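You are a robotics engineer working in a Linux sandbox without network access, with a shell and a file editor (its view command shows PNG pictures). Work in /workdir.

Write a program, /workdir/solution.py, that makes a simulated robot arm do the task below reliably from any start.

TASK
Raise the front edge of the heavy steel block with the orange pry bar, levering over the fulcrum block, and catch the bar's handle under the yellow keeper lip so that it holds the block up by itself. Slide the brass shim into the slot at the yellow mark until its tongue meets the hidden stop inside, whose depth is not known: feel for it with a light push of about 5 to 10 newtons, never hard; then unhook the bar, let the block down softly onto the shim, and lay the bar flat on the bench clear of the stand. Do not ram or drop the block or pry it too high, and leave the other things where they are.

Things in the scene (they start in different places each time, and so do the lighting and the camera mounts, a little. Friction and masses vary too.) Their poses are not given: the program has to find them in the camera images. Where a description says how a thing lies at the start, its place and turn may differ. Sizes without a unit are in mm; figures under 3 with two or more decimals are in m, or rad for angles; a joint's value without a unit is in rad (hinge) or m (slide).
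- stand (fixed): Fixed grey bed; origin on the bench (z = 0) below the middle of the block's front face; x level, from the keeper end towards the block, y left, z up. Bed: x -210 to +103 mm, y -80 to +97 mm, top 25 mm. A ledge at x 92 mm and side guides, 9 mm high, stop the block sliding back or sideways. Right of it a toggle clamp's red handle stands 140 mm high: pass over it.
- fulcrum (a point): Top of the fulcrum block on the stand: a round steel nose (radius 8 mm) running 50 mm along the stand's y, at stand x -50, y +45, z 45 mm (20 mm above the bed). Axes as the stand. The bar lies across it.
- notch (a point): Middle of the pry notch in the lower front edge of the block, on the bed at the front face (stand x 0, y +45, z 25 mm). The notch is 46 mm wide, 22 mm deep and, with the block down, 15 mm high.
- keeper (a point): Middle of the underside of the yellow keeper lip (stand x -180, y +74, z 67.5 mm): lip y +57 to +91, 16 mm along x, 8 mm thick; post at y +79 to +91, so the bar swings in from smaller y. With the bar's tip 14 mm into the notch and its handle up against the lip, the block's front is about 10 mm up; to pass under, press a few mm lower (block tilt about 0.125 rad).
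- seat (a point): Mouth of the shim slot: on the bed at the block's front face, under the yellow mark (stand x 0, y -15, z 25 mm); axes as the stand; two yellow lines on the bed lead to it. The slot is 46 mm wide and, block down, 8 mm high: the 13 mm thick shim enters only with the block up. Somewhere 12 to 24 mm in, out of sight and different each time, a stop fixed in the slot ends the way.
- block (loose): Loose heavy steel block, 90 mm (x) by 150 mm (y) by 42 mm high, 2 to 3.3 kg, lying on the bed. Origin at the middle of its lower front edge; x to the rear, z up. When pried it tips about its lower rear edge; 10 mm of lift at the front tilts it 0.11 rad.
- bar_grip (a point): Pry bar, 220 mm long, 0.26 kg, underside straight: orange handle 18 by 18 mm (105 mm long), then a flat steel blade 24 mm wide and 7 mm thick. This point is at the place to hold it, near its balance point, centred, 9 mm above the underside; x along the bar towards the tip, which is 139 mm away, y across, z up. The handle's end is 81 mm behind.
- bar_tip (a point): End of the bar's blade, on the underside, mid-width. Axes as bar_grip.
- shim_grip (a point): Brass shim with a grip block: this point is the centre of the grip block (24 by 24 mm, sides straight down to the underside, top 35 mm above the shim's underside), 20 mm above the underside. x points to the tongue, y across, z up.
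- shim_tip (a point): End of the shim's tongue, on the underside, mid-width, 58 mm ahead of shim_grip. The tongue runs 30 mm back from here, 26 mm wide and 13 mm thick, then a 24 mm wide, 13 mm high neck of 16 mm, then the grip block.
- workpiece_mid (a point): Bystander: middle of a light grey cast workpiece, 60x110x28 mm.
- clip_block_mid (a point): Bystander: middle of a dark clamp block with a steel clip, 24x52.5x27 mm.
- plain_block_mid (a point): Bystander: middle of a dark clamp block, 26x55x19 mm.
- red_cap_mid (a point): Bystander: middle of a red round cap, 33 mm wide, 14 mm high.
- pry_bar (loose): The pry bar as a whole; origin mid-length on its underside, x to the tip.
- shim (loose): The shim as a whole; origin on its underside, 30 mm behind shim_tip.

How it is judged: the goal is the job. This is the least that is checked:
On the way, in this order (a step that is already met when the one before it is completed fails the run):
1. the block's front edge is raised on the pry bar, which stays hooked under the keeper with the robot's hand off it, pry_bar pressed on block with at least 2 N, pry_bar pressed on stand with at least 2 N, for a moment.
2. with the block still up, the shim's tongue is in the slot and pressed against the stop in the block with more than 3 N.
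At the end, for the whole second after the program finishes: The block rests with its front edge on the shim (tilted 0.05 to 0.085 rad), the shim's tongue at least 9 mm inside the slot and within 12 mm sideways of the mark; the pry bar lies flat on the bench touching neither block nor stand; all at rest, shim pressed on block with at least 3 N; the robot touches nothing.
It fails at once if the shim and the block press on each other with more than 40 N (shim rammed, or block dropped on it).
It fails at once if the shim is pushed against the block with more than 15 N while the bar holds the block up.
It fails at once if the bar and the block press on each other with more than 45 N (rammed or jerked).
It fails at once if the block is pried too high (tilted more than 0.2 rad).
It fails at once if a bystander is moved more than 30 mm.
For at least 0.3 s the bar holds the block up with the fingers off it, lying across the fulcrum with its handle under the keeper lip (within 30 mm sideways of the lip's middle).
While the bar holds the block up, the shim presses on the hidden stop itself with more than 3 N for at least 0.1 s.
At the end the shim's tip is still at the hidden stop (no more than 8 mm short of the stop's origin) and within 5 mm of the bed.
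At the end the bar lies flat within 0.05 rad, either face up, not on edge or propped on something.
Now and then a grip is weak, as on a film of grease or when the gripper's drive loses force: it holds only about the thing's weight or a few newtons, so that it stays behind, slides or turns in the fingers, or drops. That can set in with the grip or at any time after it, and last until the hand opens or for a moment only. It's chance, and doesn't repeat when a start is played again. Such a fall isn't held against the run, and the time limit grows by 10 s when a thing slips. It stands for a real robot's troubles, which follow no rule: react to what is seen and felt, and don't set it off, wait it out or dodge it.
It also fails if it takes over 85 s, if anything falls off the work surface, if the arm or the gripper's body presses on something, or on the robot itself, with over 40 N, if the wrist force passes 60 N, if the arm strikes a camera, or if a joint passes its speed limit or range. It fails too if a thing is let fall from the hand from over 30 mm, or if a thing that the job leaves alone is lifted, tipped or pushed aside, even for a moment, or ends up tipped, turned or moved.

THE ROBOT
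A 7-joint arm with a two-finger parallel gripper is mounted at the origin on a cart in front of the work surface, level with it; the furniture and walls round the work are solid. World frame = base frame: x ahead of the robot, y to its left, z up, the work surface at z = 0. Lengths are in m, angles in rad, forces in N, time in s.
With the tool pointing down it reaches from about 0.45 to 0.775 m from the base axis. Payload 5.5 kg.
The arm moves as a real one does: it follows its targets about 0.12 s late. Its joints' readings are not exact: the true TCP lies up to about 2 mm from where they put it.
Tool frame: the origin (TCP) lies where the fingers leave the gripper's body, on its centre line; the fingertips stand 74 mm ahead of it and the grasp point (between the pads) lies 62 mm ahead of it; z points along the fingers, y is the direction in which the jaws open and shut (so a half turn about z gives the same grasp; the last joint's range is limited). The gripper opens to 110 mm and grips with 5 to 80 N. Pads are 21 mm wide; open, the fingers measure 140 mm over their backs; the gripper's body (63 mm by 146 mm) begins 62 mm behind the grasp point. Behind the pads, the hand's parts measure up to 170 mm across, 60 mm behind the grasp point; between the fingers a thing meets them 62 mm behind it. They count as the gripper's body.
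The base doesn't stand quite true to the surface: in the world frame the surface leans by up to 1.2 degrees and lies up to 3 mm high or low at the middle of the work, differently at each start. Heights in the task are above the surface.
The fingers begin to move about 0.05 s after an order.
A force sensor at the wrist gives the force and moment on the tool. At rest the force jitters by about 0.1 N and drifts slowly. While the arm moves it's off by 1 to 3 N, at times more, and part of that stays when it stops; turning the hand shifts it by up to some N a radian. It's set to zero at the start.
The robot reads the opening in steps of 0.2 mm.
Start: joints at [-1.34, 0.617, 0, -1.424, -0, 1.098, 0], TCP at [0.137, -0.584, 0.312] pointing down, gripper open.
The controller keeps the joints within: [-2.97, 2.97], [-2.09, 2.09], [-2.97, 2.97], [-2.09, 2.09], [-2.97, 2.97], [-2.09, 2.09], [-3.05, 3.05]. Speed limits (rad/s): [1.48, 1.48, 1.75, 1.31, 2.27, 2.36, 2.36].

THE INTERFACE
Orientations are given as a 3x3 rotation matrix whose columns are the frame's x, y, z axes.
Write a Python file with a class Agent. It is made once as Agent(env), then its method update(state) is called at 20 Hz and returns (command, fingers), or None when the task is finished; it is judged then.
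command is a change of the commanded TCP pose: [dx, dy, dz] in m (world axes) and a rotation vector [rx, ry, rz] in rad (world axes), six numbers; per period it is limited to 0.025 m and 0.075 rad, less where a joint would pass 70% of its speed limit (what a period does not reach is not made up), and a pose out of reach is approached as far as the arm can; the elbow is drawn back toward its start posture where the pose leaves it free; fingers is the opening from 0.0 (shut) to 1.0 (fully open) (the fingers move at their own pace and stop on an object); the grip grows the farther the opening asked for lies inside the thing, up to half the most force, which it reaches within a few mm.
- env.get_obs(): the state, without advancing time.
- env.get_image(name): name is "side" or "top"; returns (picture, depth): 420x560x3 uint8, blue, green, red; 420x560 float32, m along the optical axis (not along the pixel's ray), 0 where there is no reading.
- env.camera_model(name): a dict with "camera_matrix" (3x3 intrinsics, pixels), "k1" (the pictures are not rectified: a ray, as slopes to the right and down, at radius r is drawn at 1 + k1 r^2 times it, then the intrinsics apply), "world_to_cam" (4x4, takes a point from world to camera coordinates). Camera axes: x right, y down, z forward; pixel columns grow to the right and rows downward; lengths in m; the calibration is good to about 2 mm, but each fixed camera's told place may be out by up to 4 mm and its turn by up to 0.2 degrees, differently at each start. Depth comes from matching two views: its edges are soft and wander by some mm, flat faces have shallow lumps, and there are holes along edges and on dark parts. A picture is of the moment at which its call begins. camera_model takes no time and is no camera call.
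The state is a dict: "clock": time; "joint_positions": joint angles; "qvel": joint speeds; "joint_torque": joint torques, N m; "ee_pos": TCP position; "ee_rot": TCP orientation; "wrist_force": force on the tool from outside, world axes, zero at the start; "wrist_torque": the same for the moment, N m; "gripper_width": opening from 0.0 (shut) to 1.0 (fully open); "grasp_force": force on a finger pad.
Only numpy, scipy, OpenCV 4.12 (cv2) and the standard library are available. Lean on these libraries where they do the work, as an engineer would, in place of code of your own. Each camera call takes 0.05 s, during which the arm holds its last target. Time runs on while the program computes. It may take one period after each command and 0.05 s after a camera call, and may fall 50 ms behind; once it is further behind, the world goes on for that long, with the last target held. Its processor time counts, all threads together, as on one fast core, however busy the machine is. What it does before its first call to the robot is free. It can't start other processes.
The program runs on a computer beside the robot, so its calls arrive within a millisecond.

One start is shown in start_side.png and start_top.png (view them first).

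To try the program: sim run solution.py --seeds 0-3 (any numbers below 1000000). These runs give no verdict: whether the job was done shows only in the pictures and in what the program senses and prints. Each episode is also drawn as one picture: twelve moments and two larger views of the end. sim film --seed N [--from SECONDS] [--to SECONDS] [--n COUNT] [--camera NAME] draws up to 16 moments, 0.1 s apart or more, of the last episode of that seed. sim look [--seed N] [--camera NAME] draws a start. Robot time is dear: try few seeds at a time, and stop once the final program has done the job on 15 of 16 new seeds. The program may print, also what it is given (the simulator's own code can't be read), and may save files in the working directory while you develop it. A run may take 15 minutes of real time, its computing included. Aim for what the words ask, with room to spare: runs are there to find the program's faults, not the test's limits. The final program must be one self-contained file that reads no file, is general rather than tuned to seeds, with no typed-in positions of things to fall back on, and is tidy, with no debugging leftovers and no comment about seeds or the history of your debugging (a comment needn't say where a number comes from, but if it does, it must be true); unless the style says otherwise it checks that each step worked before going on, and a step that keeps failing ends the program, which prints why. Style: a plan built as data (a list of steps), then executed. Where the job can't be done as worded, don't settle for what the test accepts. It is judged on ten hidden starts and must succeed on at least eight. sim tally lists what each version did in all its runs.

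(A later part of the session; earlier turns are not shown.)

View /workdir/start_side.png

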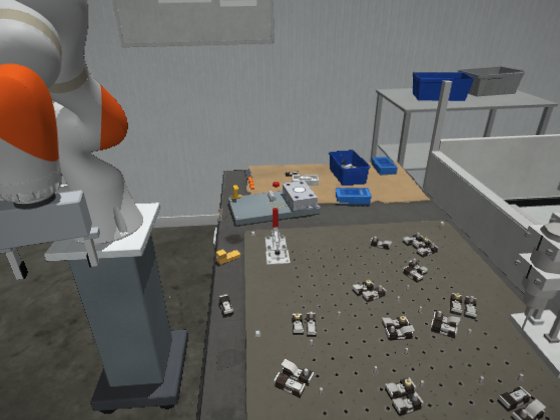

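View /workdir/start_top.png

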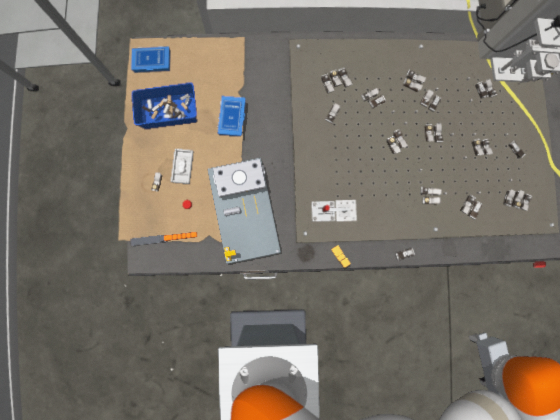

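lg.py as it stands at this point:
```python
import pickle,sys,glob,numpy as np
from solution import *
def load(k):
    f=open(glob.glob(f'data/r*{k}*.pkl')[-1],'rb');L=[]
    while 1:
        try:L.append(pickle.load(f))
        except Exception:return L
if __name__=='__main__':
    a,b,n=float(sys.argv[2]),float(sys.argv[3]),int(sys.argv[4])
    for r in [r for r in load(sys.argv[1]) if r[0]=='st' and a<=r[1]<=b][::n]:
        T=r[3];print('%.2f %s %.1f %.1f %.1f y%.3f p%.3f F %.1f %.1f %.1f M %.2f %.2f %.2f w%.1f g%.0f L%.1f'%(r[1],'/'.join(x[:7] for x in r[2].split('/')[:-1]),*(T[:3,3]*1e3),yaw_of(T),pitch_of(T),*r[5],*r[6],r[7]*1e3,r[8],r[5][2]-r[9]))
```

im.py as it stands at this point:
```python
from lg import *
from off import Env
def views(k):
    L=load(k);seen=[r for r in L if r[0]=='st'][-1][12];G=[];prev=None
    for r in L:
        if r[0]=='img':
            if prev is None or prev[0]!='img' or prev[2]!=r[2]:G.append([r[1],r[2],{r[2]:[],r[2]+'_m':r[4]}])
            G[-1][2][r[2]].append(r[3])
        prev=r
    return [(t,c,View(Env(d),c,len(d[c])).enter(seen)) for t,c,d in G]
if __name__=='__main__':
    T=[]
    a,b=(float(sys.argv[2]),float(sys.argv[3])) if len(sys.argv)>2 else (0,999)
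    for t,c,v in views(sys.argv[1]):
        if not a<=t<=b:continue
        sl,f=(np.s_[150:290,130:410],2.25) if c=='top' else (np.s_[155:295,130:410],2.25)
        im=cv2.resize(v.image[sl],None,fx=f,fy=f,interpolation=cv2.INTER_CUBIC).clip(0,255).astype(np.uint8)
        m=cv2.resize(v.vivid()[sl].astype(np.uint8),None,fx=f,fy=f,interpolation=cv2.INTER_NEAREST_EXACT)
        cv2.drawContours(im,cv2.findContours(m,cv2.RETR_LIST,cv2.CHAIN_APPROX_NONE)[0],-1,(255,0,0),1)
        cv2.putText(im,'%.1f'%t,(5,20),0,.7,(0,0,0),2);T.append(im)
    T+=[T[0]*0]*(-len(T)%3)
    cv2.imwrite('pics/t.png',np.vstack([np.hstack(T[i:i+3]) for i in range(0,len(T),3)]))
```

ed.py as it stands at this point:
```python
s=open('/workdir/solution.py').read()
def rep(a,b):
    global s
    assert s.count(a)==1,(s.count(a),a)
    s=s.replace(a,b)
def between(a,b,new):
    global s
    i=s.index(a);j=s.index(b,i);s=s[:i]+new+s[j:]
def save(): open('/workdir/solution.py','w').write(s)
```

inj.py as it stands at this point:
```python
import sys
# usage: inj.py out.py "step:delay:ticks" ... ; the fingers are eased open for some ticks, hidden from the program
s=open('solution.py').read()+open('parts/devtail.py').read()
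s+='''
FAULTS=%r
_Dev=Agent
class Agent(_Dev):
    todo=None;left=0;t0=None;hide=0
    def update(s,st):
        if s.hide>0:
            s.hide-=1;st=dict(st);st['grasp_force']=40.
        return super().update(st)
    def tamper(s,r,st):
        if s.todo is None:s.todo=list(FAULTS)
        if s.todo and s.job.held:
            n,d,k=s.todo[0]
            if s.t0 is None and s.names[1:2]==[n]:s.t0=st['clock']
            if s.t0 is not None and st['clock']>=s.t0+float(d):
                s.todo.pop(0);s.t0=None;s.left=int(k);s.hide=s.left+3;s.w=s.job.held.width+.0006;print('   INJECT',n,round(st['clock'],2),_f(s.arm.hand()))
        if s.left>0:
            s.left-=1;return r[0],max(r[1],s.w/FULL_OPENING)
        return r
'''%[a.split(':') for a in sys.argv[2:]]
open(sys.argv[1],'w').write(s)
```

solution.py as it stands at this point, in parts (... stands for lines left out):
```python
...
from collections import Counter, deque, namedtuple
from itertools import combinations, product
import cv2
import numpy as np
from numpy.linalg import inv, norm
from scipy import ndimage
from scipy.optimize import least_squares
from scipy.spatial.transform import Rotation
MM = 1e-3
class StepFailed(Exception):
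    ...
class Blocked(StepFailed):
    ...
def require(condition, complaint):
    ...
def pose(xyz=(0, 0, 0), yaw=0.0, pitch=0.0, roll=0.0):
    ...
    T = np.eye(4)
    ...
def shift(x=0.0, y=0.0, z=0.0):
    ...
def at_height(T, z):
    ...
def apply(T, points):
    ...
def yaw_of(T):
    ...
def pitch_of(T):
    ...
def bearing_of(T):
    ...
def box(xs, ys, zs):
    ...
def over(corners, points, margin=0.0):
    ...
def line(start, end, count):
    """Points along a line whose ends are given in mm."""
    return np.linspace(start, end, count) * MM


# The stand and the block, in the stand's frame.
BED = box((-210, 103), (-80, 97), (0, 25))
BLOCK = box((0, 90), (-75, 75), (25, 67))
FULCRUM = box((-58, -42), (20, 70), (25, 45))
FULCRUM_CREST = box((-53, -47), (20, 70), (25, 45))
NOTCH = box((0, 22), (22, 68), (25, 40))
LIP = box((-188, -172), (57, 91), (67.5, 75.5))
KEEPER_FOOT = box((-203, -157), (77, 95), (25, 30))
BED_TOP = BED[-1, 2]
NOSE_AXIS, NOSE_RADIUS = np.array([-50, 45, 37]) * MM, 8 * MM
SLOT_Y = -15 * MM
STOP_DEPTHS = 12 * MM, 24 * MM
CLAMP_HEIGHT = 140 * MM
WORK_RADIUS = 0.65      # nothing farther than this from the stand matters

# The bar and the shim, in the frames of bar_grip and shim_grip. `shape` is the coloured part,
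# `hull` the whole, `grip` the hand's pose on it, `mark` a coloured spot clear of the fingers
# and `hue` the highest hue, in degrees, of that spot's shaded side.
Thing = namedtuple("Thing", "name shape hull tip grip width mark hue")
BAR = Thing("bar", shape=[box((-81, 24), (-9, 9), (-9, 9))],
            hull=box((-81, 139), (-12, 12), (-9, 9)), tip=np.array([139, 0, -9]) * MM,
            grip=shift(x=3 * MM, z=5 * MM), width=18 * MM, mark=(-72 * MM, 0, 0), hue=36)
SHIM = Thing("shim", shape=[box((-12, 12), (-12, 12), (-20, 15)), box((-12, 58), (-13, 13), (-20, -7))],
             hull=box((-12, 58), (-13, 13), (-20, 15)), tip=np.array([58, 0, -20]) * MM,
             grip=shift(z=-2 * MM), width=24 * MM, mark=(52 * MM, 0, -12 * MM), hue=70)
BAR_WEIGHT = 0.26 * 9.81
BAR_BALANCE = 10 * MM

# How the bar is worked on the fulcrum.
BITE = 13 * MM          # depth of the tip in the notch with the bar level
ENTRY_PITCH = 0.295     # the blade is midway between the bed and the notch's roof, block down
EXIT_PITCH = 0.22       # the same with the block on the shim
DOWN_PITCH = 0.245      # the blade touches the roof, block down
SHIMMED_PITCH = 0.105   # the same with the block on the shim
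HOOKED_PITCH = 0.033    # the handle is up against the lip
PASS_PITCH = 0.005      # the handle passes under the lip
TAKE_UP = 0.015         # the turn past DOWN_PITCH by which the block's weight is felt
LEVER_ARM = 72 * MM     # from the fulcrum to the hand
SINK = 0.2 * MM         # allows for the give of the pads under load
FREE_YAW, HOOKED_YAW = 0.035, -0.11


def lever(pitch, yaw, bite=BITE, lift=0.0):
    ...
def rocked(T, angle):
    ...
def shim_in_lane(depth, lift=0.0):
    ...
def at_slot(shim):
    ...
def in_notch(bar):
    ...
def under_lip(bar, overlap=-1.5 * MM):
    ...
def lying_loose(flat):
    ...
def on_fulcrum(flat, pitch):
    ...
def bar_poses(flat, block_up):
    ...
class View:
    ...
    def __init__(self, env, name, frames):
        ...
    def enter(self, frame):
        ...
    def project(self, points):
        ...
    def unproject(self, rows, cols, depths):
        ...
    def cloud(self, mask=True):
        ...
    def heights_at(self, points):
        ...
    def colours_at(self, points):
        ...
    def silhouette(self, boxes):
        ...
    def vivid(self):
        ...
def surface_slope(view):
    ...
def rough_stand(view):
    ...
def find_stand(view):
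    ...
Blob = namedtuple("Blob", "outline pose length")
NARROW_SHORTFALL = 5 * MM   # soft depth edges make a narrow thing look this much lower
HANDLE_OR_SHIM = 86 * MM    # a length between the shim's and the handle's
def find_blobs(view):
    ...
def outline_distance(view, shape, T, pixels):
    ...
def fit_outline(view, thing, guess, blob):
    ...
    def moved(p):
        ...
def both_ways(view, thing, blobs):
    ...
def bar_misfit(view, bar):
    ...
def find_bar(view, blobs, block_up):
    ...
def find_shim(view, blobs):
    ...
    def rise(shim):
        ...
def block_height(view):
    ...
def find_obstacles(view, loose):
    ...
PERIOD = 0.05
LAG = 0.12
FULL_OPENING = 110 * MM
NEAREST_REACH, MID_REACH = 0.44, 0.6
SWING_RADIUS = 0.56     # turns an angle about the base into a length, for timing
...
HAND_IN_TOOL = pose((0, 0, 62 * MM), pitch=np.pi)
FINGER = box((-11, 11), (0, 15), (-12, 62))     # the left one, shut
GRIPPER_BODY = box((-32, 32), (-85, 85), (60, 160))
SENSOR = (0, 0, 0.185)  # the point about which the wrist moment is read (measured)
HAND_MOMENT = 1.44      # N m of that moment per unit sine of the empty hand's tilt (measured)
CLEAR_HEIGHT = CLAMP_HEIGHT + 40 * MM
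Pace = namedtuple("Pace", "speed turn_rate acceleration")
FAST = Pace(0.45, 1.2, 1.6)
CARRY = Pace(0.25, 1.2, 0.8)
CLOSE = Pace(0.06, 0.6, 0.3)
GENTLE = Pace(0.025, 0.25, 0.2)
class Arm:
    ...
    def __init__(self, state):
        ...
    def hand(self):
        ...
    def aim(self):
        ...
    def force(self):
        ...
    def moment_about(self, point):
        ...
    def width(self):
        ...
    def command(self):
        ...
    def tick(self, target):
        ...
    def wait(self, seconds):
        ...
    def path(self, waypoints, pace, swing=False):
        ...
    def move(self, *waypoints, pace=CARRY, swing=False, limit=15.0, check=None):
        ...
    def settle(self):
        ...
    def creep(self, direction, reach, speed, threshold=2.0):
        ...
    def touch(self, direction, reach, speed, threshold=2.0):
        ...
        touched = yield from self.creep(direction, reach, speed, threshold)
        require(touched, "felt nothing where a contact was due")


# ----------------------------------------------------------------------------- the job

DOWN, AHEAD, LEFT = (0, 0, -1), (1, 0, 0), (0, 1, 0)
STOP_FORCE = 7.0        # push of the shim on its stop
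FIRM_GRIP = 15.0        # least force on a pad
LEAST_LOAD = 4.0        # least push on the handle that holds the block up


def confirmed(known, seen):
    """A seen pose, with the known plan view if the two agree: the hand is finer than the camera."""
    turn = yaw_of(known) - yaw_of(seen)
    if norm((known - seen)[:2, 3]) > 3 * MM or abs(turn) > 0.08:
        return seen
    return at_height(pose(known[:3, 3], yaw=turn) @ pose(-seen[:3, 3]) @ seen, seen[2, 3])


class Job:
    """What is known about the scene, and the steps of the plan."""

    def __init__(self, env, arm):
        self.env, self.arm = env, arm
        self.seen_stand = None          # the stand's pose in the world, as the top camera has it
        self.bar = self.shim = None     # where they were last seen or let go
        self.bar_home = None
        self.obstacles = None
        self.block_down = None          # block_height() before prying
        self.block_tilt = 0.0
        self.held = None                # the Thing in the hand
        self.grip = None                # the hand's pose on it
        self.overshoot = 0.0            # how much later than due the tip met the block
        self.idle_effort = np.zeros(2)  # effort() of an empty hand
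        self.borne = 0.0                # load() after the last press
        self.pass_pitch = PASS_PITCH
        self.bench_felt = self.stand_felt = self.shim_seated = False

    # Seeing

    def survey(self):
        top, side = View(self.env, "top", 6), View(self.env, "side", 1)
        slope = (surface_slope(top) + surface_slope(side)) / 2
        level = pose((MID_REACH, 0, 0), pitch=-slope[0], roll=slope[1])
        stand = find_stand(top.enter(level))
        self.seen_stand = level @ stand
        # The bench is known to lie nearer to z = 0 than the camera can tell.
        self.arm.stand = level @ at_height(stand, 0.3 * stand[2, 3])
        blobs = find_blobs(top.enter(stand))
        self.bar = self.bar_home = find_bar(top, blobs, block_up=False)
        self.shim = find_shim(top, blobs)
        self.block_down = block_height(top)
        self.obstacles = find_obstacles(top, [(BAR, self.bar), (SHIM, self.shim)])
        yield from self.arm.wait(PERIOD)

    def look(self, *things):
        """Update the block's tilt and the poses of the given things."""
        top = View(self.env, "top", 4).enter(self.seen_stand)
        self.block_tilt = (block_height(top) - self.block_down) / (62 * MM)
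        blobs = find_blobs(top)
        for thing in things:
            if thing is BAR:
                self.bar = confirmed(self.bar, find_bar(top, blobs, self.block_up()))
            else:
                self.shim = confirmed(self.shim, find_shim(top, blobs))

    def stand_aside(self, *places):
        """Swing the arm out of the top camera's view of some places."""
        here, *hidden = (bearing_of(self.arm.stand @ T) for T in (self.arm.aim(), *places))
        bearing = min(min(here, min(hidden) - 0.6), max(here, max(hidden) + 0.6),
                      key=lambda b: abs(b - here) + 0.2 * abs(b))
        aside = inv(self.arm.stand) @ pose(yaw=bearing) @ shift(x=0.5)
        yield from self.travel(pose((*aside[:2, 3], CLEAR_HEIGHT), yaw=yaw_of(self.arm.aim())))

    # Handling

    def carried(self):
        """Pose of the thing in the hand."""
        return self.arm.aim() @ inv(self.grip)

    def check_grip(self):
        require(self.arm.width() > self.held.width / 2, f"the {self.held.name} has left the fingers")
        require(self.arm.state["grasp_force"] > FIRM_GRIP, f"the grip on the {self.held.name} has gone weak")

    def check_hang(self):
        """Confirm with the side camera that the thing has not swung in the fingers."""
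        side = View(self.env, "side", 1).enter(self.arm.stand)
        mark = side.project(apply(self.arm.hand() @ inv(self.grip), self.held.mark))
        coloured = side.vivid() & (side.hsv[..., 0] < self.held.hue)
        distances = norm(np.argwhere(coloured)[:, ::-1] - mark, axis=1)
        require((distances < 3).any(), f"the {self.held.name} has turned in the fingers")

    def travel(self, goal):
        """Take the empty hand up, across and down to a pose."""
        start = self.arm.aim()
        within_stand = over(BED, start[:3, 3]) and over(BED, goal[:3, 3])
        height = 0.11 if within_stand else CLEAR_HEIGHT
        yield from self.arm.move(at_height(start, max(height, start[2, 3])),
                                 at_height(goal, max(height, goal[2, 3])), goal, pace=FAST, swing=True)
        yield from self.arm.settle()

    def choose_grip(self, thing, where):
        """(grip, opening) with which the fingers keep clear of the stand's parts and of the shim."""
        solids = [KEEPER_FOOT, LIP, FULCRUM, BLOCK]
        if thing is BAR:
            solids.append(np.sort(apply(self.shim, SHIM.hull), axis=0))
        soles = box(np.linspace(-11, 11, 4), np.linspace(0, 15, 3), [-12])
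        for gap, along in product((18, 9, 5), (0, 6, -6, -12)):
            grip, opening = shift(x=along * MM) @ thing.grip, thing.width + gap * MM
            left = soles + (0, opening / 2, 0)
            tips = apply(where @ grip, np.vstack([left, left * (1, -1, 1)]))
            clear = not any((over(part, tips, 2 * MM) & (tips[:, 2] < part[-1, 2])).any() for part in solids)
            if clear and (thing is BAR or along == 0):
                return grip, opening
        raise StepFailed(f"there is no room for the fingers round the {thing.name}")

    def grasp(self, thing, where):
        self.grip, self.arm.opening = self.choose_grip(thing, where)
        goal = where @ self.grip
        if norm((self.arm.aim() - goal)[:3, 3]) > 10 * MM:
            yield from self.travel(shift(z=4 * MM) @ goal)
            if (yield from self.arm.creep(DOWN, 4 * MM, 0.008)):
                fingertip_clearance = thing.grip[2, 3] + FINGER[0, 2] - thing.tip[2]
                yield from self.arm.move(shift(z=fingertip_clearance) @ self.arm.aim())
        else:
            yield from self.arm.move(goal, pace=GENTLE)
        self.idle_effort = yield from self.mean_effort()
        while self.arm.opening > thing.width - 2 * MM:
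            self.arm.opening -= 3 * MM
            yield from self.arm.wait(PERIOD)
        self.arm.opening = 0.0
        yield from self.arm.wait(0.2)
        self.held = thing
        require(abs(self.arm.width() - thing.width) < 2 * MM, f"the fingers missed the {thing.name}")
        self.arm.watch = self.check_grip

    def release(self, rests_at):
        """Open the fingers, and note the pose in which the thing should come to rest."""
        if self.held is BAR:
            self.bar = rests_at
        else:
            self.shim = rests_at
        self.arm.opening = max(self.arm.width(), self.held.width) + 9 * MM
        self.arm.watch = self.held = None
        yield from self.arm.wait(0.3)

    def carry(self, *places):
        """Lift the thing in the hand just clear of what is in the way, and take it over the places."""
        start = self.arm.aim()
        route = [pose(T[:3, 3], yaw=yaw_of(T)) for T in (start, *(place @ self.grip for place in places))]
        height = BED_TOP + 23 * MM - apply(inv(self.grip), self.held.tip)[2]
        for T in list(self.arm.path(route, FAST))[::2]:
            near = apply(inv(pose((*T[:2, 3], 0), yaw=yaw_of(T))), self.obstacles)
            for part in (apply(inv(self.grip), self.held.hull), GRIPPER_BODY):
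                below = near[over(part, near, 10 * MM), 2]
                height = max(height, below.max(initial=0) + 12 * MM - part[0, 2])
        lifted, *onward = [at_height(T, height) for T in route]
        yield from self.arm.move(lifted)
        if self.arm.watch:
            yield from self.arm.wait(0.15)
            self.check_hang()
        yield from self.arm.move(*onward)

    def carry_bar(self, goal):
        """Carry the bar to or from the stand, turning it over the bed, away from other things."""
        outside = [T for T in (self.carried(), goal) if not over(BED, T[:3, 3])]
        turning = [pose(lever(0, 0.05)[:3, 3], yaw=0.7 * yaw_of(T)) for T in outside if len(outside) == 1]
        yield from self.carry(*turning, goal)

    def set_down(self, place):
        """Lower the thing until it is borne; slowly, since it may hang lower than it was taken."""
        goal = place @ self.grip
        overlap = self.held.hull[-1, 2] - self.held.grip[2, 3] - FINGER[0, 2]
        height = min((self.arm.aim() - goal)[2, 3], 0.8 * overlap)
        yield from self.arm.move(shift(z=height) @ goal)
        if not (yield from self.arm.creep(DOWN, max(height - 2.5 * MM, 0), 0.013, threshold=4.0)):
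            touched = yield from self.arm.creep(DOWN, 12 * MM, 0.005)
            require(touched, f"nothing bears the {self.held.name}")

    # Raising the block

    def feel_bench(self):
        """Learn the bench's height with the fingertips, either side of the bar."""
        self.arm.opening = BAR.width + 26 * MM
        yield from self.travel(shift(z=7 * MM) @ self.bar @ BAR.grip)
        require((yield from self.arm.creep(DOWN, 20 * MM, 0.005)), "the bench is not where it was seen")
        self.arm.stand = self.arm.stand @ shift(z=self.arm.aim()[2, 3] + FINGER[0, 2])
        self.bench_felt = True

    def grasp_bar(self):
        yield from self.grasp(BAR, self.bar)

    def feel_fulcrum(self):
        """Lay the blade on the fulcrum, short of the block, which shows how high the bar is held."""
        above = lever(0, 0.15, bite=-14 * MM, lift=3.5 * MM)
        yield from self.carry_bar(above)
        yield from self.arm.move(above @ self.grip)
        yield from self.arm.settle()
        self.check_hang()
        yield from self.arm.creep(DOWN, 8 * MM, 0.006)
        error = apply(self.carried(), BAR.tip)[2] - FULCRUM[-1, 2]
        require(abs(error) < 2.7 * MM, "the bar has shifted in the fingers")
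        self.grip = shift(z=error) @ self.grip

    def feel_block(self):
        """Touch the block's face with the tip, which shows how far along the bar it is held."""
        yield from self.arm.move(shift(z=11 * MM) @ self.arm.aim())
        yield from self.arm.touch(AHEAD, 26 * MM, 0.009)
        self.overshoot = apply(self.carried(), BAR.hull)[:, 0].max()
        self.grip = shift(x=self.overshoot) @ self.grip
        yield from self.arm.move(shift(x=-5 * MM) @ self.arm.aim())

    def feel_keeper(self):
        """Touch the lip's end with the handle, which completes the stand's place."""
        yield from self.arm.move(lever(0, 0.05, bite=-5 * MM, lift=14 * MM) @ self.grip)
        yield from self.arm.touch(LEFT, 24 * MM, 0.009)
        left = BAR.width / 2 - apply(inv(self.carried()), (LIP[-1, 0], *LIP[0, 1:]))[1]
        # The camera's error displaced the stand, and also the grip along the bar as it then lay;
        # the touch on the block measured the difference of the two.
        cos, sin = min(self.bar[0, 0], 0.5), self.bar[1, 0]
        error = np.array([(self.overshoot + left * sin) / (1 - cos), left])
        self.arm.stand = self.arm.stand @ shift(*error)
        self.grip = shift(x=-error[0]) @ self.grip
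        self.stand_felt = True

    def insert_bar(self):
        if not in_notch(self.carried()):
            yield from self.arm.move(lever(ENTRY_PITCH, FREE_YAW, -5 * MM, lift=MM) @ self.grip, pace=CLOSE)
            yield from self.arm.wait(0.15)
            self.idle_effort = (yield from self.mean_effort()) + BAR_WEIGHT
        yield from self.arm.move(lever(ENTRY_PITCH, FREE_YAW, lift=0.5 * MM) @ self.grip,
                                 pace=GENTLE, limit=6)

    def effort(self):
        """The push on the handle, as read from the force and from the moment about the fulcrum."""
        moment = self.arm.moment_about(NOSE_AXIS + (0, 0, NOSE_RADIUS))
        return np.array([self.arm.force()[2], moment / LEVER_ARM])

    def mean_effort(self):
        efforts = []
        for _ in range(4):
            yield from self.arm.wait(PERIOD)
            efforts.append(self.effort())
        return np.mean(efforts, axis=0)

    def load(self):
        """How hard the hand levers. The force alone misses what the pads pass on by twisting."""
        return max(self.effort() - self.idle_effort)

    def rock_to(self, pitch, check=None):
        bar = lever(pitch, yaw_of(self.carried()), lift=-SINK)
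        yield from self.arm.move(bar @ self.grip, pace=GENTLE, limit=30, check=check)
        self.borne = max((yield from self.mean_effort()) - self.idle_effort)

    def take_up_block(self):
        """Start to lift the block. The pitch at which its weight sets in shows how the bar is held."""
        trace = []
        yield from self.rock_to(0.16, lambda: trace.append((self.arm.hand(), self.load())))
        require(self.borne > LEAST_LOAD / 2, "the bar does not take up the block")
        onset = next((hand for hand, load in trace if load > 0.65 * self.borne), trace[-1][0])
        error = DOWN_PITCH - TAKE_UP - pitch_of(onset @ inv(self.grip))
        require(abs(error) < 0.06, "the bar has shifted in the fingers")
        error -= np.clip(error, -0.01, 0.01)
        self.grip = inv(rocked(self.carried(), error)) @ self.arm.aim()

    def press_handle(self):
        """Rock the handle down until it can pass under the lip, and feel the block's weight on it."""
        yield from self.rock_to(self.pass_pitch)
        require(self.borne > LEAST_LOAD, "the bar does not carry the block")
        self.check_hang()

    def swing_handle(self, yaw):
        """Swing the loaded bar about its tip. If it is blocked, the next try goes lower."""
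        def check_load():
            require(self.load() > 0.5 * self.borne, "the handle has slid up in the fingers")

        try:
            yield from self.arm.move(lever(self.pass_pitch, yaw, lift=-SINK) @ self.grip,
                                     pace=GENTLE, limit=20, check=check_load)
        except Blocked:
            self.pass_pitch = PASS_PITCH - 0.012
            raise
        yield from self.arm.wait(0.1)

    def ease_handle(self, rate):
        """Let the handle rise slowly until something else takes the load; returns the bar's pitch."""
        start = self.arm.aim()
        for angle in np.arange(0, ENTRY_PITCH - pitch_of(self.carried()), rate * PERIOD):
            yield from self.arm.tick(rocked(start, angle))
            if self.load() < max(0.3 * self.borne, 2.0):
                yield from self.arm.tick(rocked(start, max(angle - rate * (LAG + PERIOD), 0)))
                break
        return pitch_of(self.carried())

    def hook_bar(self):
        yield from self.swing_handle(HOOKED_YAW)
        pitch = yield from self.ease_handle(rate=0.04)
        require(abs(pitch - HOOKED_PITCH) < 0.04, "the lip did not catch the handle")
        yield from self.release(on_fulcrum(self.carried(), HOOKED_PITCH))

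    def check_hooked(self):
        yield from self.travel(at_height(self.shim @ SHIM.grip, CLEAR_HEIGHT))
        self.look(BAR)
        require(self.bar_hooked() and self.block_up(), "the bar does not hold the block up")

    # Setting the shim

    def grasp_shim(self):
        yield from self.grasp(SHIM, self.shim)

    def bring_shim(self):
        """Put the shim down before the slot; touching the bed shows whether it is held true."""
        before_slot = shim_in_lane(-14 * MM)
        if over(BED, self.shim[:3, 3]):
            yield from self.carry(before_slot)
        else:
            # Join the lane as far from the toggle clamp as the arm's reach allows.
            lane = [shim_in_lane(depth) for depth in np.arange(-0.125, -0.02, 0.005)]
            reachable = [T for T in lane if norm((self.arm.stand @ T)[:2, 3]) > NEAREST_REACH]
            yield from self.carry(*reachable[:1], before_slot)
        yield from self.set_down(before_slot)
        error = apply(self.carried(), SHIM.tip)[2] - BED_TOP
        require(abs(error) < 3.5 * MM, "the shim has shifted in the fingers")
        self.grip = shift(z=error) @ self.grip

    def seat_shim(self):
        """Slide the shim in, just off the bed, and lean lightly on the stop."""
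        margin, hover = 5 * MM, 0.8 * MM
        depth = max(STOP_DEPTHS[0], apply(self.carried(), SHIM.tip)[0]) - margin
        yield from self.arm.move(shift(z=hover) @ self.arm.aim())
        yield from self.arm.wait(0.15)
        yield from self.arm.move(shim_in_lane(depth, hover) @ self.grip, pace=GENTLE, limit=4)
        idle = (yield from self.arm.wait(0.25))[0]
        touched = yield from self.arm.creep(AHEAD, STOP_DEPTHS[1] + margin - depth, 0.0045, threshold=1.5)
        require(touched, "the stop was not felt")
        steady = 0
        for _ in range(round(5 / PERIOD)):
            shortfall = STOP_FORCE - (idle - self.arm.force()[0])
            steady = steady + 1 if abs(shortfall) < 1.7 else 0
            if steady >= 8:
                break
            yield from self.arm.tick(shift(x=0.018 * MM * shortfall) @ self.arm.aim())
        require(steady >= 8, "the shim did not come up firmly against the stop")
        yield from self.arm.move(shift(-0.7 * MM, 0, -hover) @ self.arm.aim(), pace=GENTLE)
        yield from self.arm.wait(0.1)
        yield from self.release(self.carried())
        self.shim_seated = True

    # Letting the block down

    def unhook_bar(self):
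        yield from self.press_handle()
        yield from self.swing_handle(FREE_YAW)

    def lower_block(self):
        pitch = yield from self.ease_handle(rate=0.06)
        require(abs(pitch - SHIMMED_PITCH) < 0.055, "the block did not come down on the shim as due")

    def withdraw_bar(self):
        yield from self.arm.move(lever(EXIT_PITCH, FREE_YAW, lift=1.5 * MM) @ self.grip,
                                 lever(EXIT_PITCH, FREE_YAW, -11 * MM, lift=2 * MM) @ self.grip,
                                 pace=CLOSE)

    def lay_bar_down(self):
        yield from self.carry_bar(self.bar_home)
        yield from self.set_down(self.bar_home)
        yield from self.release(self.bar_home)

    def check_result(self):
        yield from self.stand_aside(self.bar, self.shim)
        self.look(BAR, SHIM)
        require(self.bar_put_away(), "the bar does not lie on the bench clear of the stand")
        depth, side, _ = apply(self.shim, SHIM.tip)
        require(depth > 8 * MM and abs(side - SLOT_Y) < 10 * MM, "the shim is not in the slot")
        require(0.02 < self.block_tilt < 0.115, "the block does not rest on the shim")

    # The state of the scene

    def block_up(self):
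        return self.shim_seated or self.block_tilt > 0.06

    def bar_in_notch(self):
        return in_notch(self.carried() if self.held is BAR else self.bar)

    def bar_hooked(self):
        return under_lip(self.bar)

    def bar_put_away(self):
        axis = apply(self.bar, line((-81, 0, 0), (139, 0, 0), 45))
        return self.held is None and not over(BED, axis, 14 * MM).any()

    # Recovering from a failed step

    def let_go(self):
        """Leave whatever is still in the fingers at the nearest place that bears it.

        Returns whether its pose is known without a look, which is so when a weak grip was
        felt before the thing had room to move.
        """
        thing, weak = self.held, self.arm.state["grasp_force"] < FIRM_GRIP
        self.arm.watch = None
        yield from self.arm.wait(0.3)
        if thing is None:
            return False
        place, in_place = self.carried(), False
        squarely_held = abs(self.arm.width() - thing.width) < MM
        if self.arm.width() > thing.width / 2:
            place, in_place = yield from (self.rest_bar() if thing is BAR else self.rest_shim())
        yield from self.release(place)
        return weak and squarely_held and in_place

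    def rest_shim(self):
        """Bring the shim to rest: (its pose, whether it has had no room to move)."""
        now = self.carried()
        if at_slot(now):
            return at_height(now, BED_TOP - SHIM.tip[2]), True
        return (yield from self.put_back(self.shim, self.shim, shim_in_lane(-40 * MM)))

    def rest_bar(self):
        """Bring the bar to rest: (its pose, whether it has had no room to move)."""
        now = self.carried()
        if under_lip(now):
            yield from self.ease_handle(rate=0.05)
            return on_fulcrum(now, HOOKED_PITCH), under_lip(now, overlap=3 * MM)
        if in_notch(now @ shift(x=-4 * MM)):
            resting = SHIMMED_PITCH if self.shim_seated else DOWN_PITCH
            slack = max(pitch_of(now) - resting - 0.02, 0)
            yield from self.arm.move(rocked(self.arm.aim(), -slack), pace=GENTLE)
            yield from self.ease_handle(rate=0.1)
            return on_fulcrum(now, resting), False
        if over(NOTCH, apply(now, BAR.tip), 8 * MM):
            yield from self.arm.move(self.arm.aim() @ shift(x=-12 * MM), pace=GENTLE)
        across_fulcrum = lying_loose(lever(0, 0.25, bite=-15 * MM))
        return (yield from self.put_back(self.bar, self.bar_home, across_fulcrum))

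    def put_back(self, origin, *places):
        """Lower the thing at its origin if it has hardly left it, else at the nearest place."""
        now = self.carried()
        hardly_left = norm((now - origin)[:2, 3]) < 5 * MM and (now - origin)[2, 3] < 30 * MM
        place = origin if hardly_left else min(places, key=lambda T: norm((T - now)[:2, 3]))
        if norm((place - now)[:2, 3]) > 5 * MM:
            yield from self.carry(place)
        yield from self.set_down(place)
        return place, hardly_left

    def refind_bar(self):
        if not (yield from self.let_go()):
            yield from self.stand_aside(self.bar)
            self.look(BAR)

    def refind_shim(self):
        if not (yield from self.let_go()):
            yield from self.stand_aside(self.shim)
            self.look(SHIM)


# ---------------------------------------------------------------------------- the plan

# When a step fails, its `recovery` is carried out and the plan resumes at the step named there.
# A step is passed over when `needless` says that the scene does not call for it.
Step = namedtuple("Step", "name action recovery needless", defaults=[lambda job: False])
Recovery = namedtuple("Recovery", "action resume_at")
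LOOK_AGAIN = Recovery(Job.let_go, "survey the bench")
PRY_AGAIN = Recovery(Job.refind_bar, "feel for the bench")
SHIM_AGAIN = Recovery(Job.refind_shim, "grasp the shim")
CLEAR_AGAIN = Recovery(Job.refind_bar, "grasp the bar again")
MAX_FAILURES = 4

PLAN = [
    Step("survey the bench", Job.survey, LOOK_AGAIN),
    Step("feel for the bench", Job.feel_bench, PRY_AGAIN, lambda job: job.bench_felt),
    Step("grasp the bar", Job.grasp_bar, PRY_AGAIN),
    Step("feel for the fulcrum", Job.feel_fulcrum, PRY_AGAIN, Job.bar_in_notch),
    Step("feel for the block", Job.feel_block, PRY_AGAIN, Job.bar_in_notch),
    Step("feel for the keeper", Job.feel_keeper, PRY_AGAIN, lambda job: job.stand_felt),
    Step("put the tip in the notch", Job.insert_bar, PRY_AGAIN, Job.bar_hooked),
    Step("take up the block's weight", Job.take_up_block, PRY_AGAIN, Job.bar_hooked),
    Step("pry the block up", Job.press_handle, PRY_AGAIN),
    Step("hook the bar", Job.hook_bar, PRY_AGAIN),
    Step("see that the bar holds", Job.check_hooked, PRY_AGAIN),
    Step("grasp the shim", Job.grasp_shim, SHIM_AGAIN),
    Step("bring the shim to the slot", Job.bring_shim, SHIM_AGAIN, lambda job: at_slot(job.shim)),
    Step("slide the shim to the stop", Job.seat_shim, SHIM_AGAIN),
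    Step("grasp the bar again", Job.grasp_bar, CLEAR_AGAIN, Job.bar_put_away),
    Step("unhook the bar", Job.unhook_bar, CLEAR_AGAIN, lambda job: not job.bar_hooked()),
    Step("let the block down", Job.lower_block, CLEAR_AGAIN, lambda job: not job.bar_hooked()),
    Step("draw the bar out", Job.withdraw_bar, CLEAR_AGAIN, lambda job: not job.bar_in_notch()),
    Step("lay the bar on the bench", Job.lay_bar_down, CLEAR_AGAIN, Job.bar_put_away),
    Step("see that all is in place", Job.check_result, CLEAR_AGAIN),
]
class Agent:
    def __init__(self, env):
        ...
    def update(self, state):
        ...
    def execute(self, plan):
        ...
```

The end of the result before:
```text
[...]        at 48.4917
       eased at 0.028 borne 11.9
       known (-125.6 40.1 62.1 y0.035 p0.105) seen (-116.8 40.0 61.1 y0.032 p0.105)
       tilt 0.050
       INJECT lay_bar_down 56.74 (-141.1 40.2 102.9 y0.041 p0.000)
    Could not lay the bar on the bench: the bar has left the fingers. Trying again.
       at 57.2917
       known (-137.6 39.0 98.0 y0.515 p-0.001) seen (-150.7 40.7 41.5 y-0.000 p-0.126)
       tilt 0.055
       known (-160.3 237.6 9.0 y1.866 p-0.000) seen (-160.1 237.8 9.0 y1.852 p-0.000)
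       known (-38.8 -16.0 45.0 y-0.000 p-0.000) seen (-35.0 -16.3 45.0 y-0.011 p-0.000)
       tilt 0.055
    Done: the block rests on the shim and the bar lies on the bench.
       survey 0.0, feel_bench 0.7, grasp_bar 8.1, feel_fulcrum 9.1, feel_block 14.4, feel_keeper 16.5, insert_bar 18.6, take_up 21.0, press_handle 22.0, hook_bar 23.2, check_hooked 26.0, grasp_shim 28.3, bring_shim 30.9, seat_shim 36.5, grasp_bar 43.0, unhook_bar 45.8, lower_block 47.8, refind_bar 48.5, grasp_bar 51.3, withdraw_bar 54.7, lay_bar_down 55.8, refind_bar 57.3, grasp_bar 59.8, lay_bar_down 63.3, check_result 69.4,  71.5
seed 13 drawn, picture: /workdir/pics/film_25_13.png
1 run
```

```bash
cd /workdir; python3 lg.py 25436_88614 37.6 39 1; python3 - <<'E'
from im import *
T=[]
for k,t0 in(('43699',12),('25436_88614',34)):
    v=[v for t,c,v in views(k) if c=='top' and t>t0][0];sl=np.s_[180:280,200:340]
    H=v.unproject(*np.mgrid[sl].reshape(2,-1),v.depth[sl])[:,2].reshape(100,140)
    h=cv2.applyColorMap(np.clip(np.nan_to_num(H)/.06*255,0,255).astype(np.uint8),cv2.COLORMAP_TURBO)
    T.append(cv2.resize(np.hstack([v.image[sl].astype(np.uint8),h]),None,fx=5,fy=5,interpolation=cv2.INTER_CUBIC))
cv2.imwrite('pics/t.png',np.vstack(T))
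E
```

View /workdir/pics/t.png

View /workdir/pics/film_24_11.png

```text
37.63 grasp_s/grasp/travel/move -175.5 -81.9 179.3 y-0.124 p-0.000 F 0.4 -1.4 2.3 M -0.11 0.04 -0.00 w41.9 g0 L4.9
37.68 grasp_s/grasp/travel/move -177.4 -87.8 176.9 y-0.127 p-0.001 F -0.5 -1.4 2.0 M -0.11 0.04 0.00 w41.9 g0 L1.7
37.73 grasp_s/grasp/travel/move -178.8 -91.9 171.5 y-0.130 p-0.001 F -0.6 -2.7 3.1 M -0.09 0.06 -0.01 w41.9 g0 L2.7
37.78 grasp_s/grasp/travel/move -179.5 -94.2 162.9 y-0.131 p-0.001 F -0.1 -2.0 3.7 M -0.07 0.05 0.00 w41.9 g0 L5.4
37.83 grasp_s/grasp/travel/move -179.8 -95.3 151.4 y-0.132 p-0.001 F -1.2 0.3 2.4 M -0.03 0.05 -0.02 w41.9 g0 L2.0
37.88 grasp_s/grasp/travel/move -179.9 -95.7 137.3 y-0.132 p-0.001 F 0.3 0.2 1.5 M -0.01 0.01 0.00 w41.9 g0 L2.7
37.93 grasp_s/grasp/travel/move -179.9 -95.9 121.5 y-0.132 p-0.001 F -0.6 -0.1 1.1 M 0.01 0.02 -0.00 w41.9 g0 L0.7
37.98 grasp_s/grasp/travel/move -179.8 -95.9 104.6 y-0.132 p-0.001 F -0.8 0.1 1.0 M 0.00 0.01 0.01 w41.9 g0 L0.6
38.03 grasp_s/grasp/travel/move -180.0 -95.9 87.5 y-0.132 p-0.000 F -1.4 0.1 0.4 M -0.00 0.02 0.00 w41.9 g0 L0.0
38.08 grasp_s/grasp/travel/move -180.1 -96.0 71.1 y-0.132 p0.000 F -0.3 0.4 -1.5 M 0.01 0.02 -0.01 w41.9 g0 L-1.9
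38.13 grasp_s/grasp/travel/move -180.3 -95.9 56.3 y-0.132 p0.000 F 0.7 -0.2 -3.6 M 0.01 0.01 0.01 w41.9 g0 L-4.0
38.18 grasp_s/grasp/travel/move -180.5 -95.9 43.6 y-0.132 p0.001 F -0.7 -0.5 -4.8 M 0.01 0.01 -0.00 w41.9 g0 L-5.1
```

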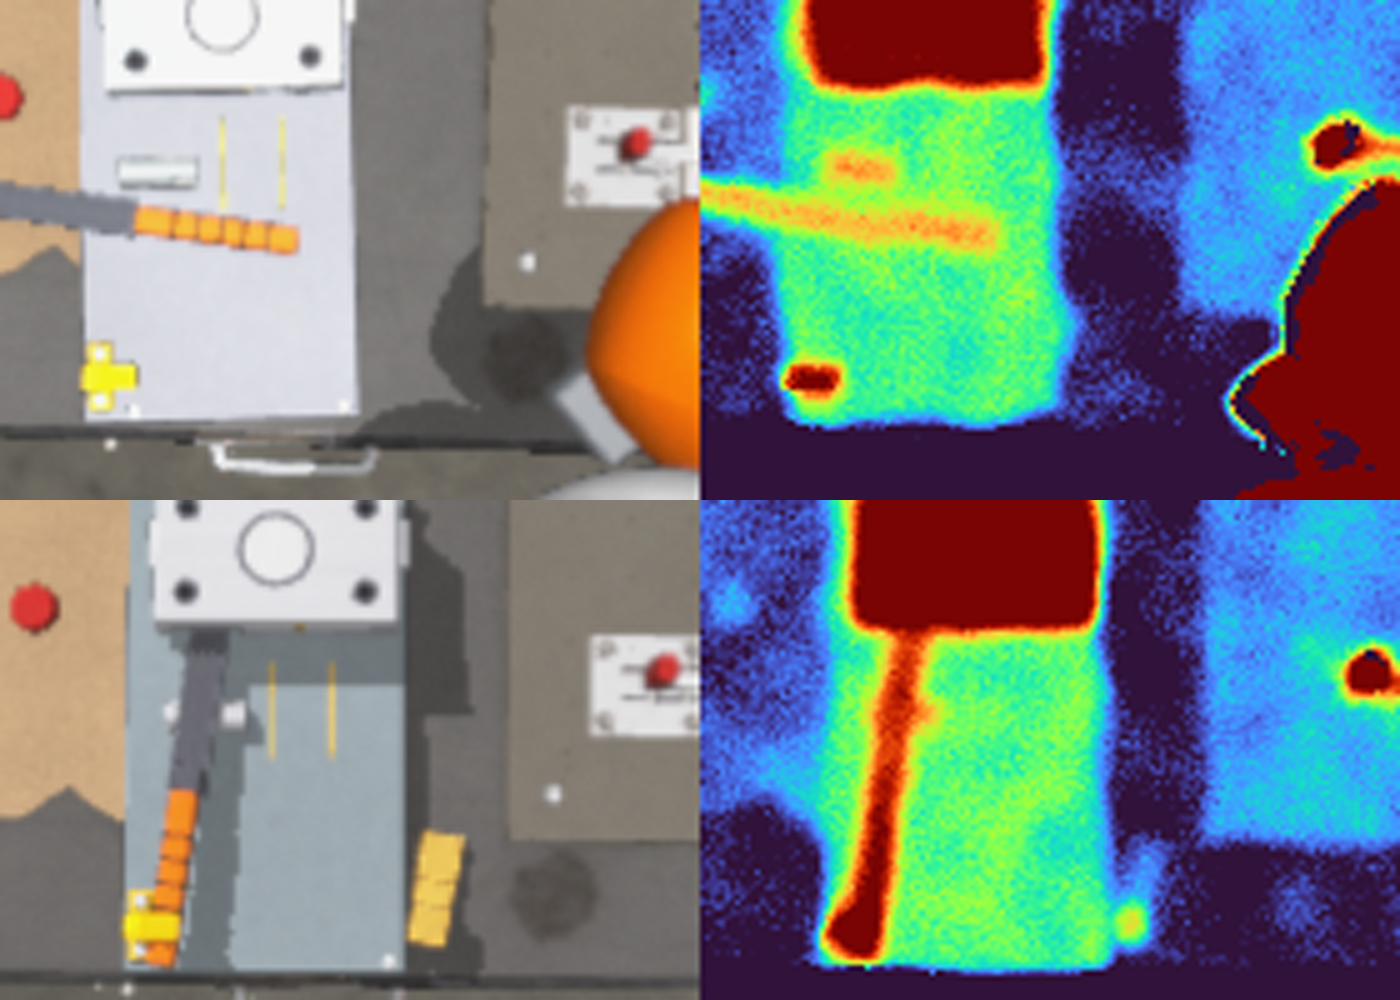

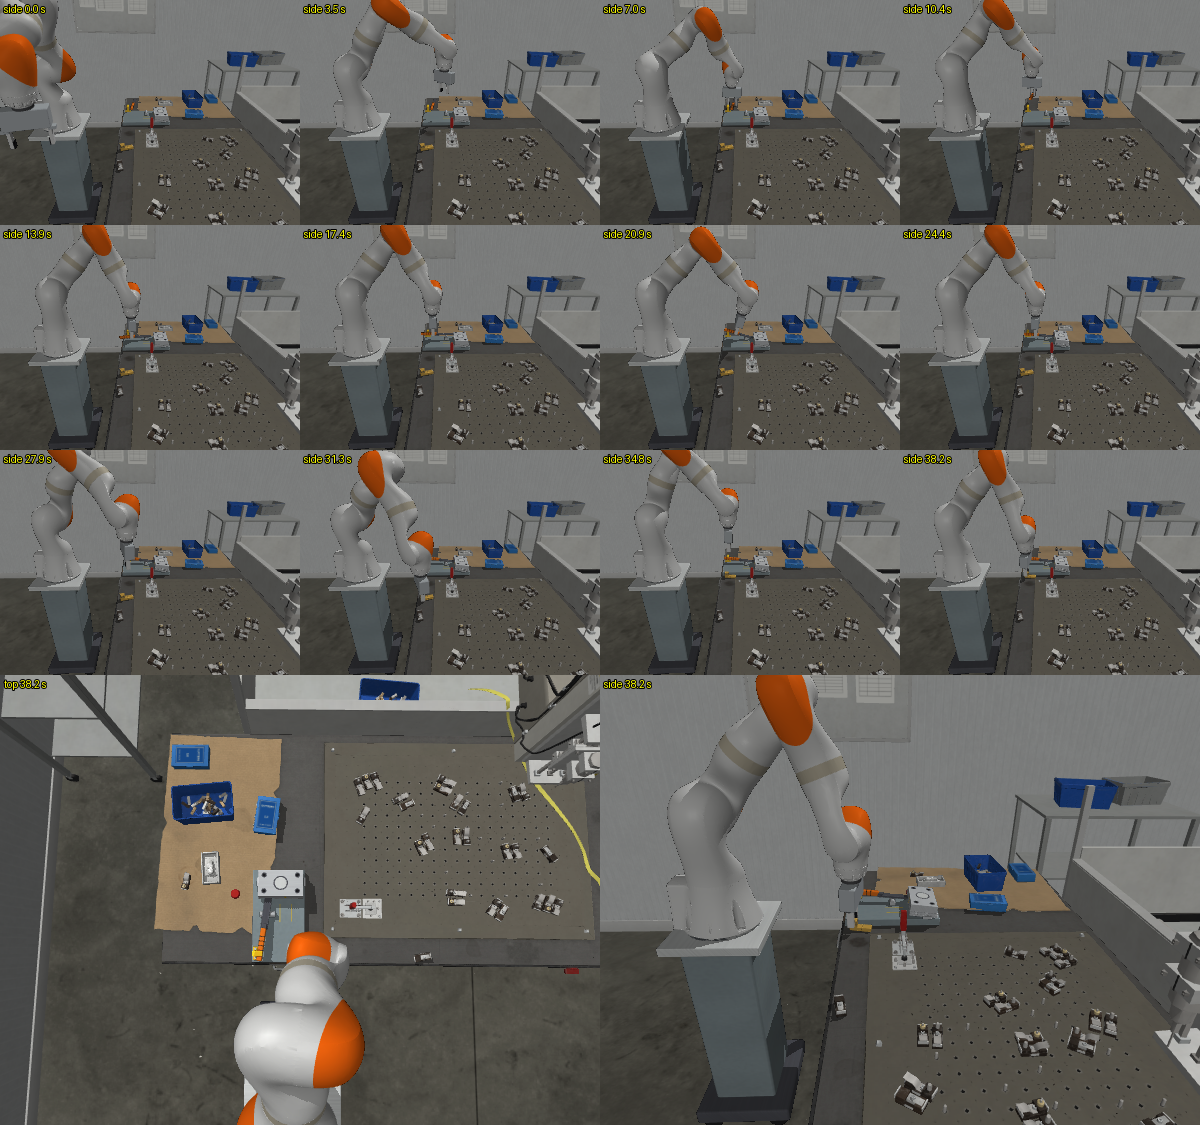

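```bash
cd /workdir; grep -n "other_grips\|def choose_grip" solution.py; python3 - <<'E'
from ed import *
between("# The bar and the shim, in","BAR_WEIGHT",'''# The bar and the shim, in the frames of bar_grip and shim_grip.
Thing = namedtuple("Thing", [
    "name",
    "shape",        # boxes that make up the coloured part
    "hull",         # box round the whole
    "tip",
    "width",        # between the fingers
    "grip",         # the hand's usual pose on it
    "other_grips",  # (along, up) from there in mm, for when it lies hemmed in
    "mark",         # a coloured spot clear of the fingers
    "hue",          # the highest hue of that spot's shaded side, in degrees
])
BAR = Thing(
    "bar", shape=[box((-81, 24), (-9, 9), (-9, 9))], hull=box((-81, 139), (-12, 12), (-9, 9)),
    tip=np.array([139, 0, -9]) * MM, width=18 * MM, grip=shift(x=3 * MM, z=5 * MM),
    other_grips=[(6, 0), (-6, 0), (-12, 0), (0, 5), (-24, 0), (-36, 0), (-46, 0)],
    mark=(-72 * MM, 0, 0), hue=36)
SHIM = Thing(
    "shim", shape=[box((-12, 12), (-12, 12), (-20, 15)), box((-12, 58), (-13, 13), (-20, -7))],
    hull=box((-12, 58), (-13, 13), (-20, 15)), tip=np.array([58, 0, -20]) * MM, width=24 * MM,
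    grip=shift(z=-2 * MM), other_grips=[(0, 17), (0, 22)], mark=(52 * MM, 0, -12 * MM), hue=70)
''')
between("    def choose_grip","    def grasp(self",'''    def has_room(self, thing, hand, opening):
        """Whether the open hand keeps clear of the stand and of the other things at a pose."""
        sole = box(np.linspace(-11, 11, 4), np.linspace(0, 15, 3), [-12]) + (0, opening / 2, 0)
        tips = apply(hand, np.vstack([sole, sole * (1, -1, 1)]))
        solids = [BED, KEEPER_FOOT, LIP, FULCRUM, BLOCK]
        if thing is BAR:
            solids.append(np.sort(apply(self.shim, SHIM.hull), axis=0))
        if any((over(part, tips, 2 * MM) & (tips[:, 2] < part[-1, 2] + MM)).any() for part in solids):
            return False
        near = apply(inv(hand), self.obstacles)
        return (over(GRIPPER_BODY, near) & (near[:, 2] > GRIPPER_BODY[0, 2] - 2 * MM)).sum() < 3

    def choose_grip(self, thing, where):
        """The most usual (grip, opening) for which there is room."""
        offsets = [(0, 0), *thing.other_grips]
        for (along, up), gap in [*product(offsets, (18, 9)), *product(offsets, (5,))]:
            grip, opening = shift(along * MM, 0, up * MM) @ thing.grip, thing.width + gap * MM
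            if self.has_room(thing, where @ grip, opening):
                return grip, opening
        raise StepFailed(f"there is no room for the fingers round the {thing.name}")

''')
rep("self.held.hull[-1, 2] - self.held.grip[2, 3]","self.held.hull[-1, 2] - self.grip[2, 3]")
rep('''                fingertip_clearance = thing.grip[2, 3] + FINGER[0, 2] - thing.tip[2]
                yield from self.arm.move(shift(z=fingertip_clearance) @ self.arm.aim())''','''                yield from self.arm.move(shift(z=2 * MM) @ self.arm.aim())''')
rep('''        across_fulcrum = lying_loose(lever(0, 0.25, bite=-15 * MM))
''','');rep("self.bar_home, across_fulcrum)","self.bar_home, ACROSS_FULCRUM)")
rep("STOP_FORCE = 7.0 ","ACROSS_FULCRUM = lying_loose(lever(0, 0.25, bite=-15 * MM))     # where the bar can be rested\nSTOP_FORCE = 7.0 ")
rep('''    def feel_fulcrum(self):''','''    def improve_grip(self):
        """Rest the bar where there is room, and take it again at the usual place."""
        yield from self.carry_bar(ACROSS_FULCRUM)
        yield from self.set_down(ACROSS_FULCRUM)
        yield from self.release(ACROSS_FULCRUM)
        yield from self.grasp_bar()

    def feel_fulcrum(self):''')
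rep('''    Step("feel for the fulcrum"''','''    Step("improve the grip", Job.improve_grip, PRY_AGAIN, Job.fit_to_pry),
    Step("feel for the fulcrum"''')
rep('''    def bar_hooked(self):''','''    def fit_to_pry(self):
        return self.grip[0, 3] > -12 * MM or self.bar_in_notch()

    def bar_hooked(self):''')
save()
E
python3 inj.py i1.py feel_fulcrum:1.9:8 bring_shim:1.3:10; python3 inj.py i2.py bring_shim:2.0:3 lay_bar_down:2.2:8;  (sim run i1.py --seeds 12; sim run i2.py --seeds 11) 2>&1
```

```text
677:    def choose_grip(self, thing, where):
seed 12: ran (57.13 s, 0.33 s of it while the program computed)
  peaks (forces smoothed over 0.04 s; joint_speed as a share of its limit): {'wrist_N': 41.1, 'joint_speed': 0.61}
  printed:
    log 43699_12797
       stand moved [0.  0.  0.5] 
       INJECT feel_fulcrum 10.33 (-137.8 100.7 101.4 y1.105 p0.000)
    Could not feel for the fulcrum: the bar has left the fingers. Trying again.
       at 10.8833
       known (-135.4 32.9 96.5 y0.679 p0.000) seen (-83.4 39.1 34.0 y1.367 p0.000)
       tilt 0.003
       stand moved [-11.3  -3.7   0. ] grip x 9.6
    Could not take up the block's weight: the bar has shifted in the fingers. Trying again.
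       at 34.1333
       eased at 0.173 borne 8.1
       known (-123.5 39.9 72.9 y0.038 p0.245) seen (-123.1 39.0 72.7 y0.057 p0.245)
       tilt -0.006
       takeup borne 6.0 grip (3.0 0.0 5.0 y0.000 p-0.000)
       eased at 0.104 borne 12.4
    Could not hook the bar: the lip did not catch the handle. Trying again.
       at 47.6333
       eased at 0.104 borne 12.4
       known (-123.8 60.3 73.0 y-0.114 p0.243) seen (-123.5 58.3 50.7 y-0.170 p-0.203)
       tilt 0.052
    Could not feel for the fulcrum: met an unexpected force of 25 N. Trying again.
       at 54.1333
    Could not feel for the fulcrum: met an unexpected force of 15 N. Trying again.
    Giving up: could not feel for the fulcrum: met an unexpected force of 15 N.
       survey 0.0, feel_bench 0.7, grasp_bar 7.4, feel_fulcrum 8.4, refind_bar 10.9, grasp_bar 13.4, improve_grip 16.8, feel_fulcrum 24.5, feel_block 27.1, feel_keeper 28.9, insert_bar 30.7, take_up 33.1, refind_bar 34.1, grasp_bar 37.2, insert_bar 40.6, take_up 41.2, press_handle 42.2, hook_bar 43.4, refind_bar 47.6, grasp_bar 50.5, feel_fulcrum 54.0, refind_bar 54.1,  55.8
seed 12 drawn, picture: /workdir/pics/film_26_12.png
1 run
seed 11: ran (73.28 s, 0.38 s of it while the program computed)
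  peaks (forces smoothed over 0.04 s; joint_speed as a share of its limit): {'wrist_N': 23.27, 'joint_speed': 0.62}
  printed:
    log 25436_12839
       stand moved [ 0.   0.  -3.5] 
       stand moved [3.1 0.3 0. ] grip x 2.3
       takeup borne 5.3 grip (2.3 0.0 5.0 y0.000 p0.000)
       eased at 0.032 borne 7.9
       known (-124.8 60.3 56.5 y-0.110 p0.033) seen (-124.0 59.2 56.4 y-0.137 p0.033)
       tilt 0.111
       INJECT bring_shim 33.18 (-173.5 -146.4 66.0 y0.129 p0.000)
    Could not bring the shim to the slot: the shim has left the fingers. Trying again.
       at 33.4833
       known (-166.6 -59.1 68.0 y0.043 p0.000) seen (-180.6 -95.9 20.0 y-0.132 p-0.000)
       tilt 0.113
       eased at 0.112 borne 7.8
       INJECT lay_bar_down 59.43 (-130.9 90.3 102.9 y1.130 p0.000)
    Could not lay the bar on the bench: the bar has left the fingers. Trying again.
       at 59.9833
       known (-150.1 226.4 98.0 y1.436 p-0.000) seen (-125.9 137.4 28.3 y1.401 p0.138)
       tilt 0.049
       known (-151.5 237.3 9.0 y1.460 p-0.000) seen (-154.2 237.3 9.0 y1.466 p-0.000)
       known (-42.0 -16.0 45.0 y-0.000 p-0.000) seen (-40.1 -16.6 45.0 y-0.038 p-0.000)
       tilt 0.057
    Done: the block rests on the shim and the bar lies on the bench.
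       survey 0.0, feel_bench 0.7, grasp_bar 8.1, feel_fulcrum 9.1, feel_block 13.9, feel_keeper 16.6, insert_bar 18.8, take_up 21.2, press_handle 22.2, hook_bar 23.4, check_hooked 26.1, grasp_shim 28.6, bring_shim 31.2, refind_shim 33.5, grasp_shim 36.1, bring_shim 39.8, seat_shim 43.2, grasp_bar 49.3, unhook_bar 52.0, lower_block 54.0, withdraw_bar 56.1, lay_bar_down 57.2, refind_bar 60.0, grasp_bar 62.5, lay_bar_down 65.7, check_result 69.6,  71.7
seed 11 drawn, picture: /workdir/pics/film_27_11.png
1 run
```

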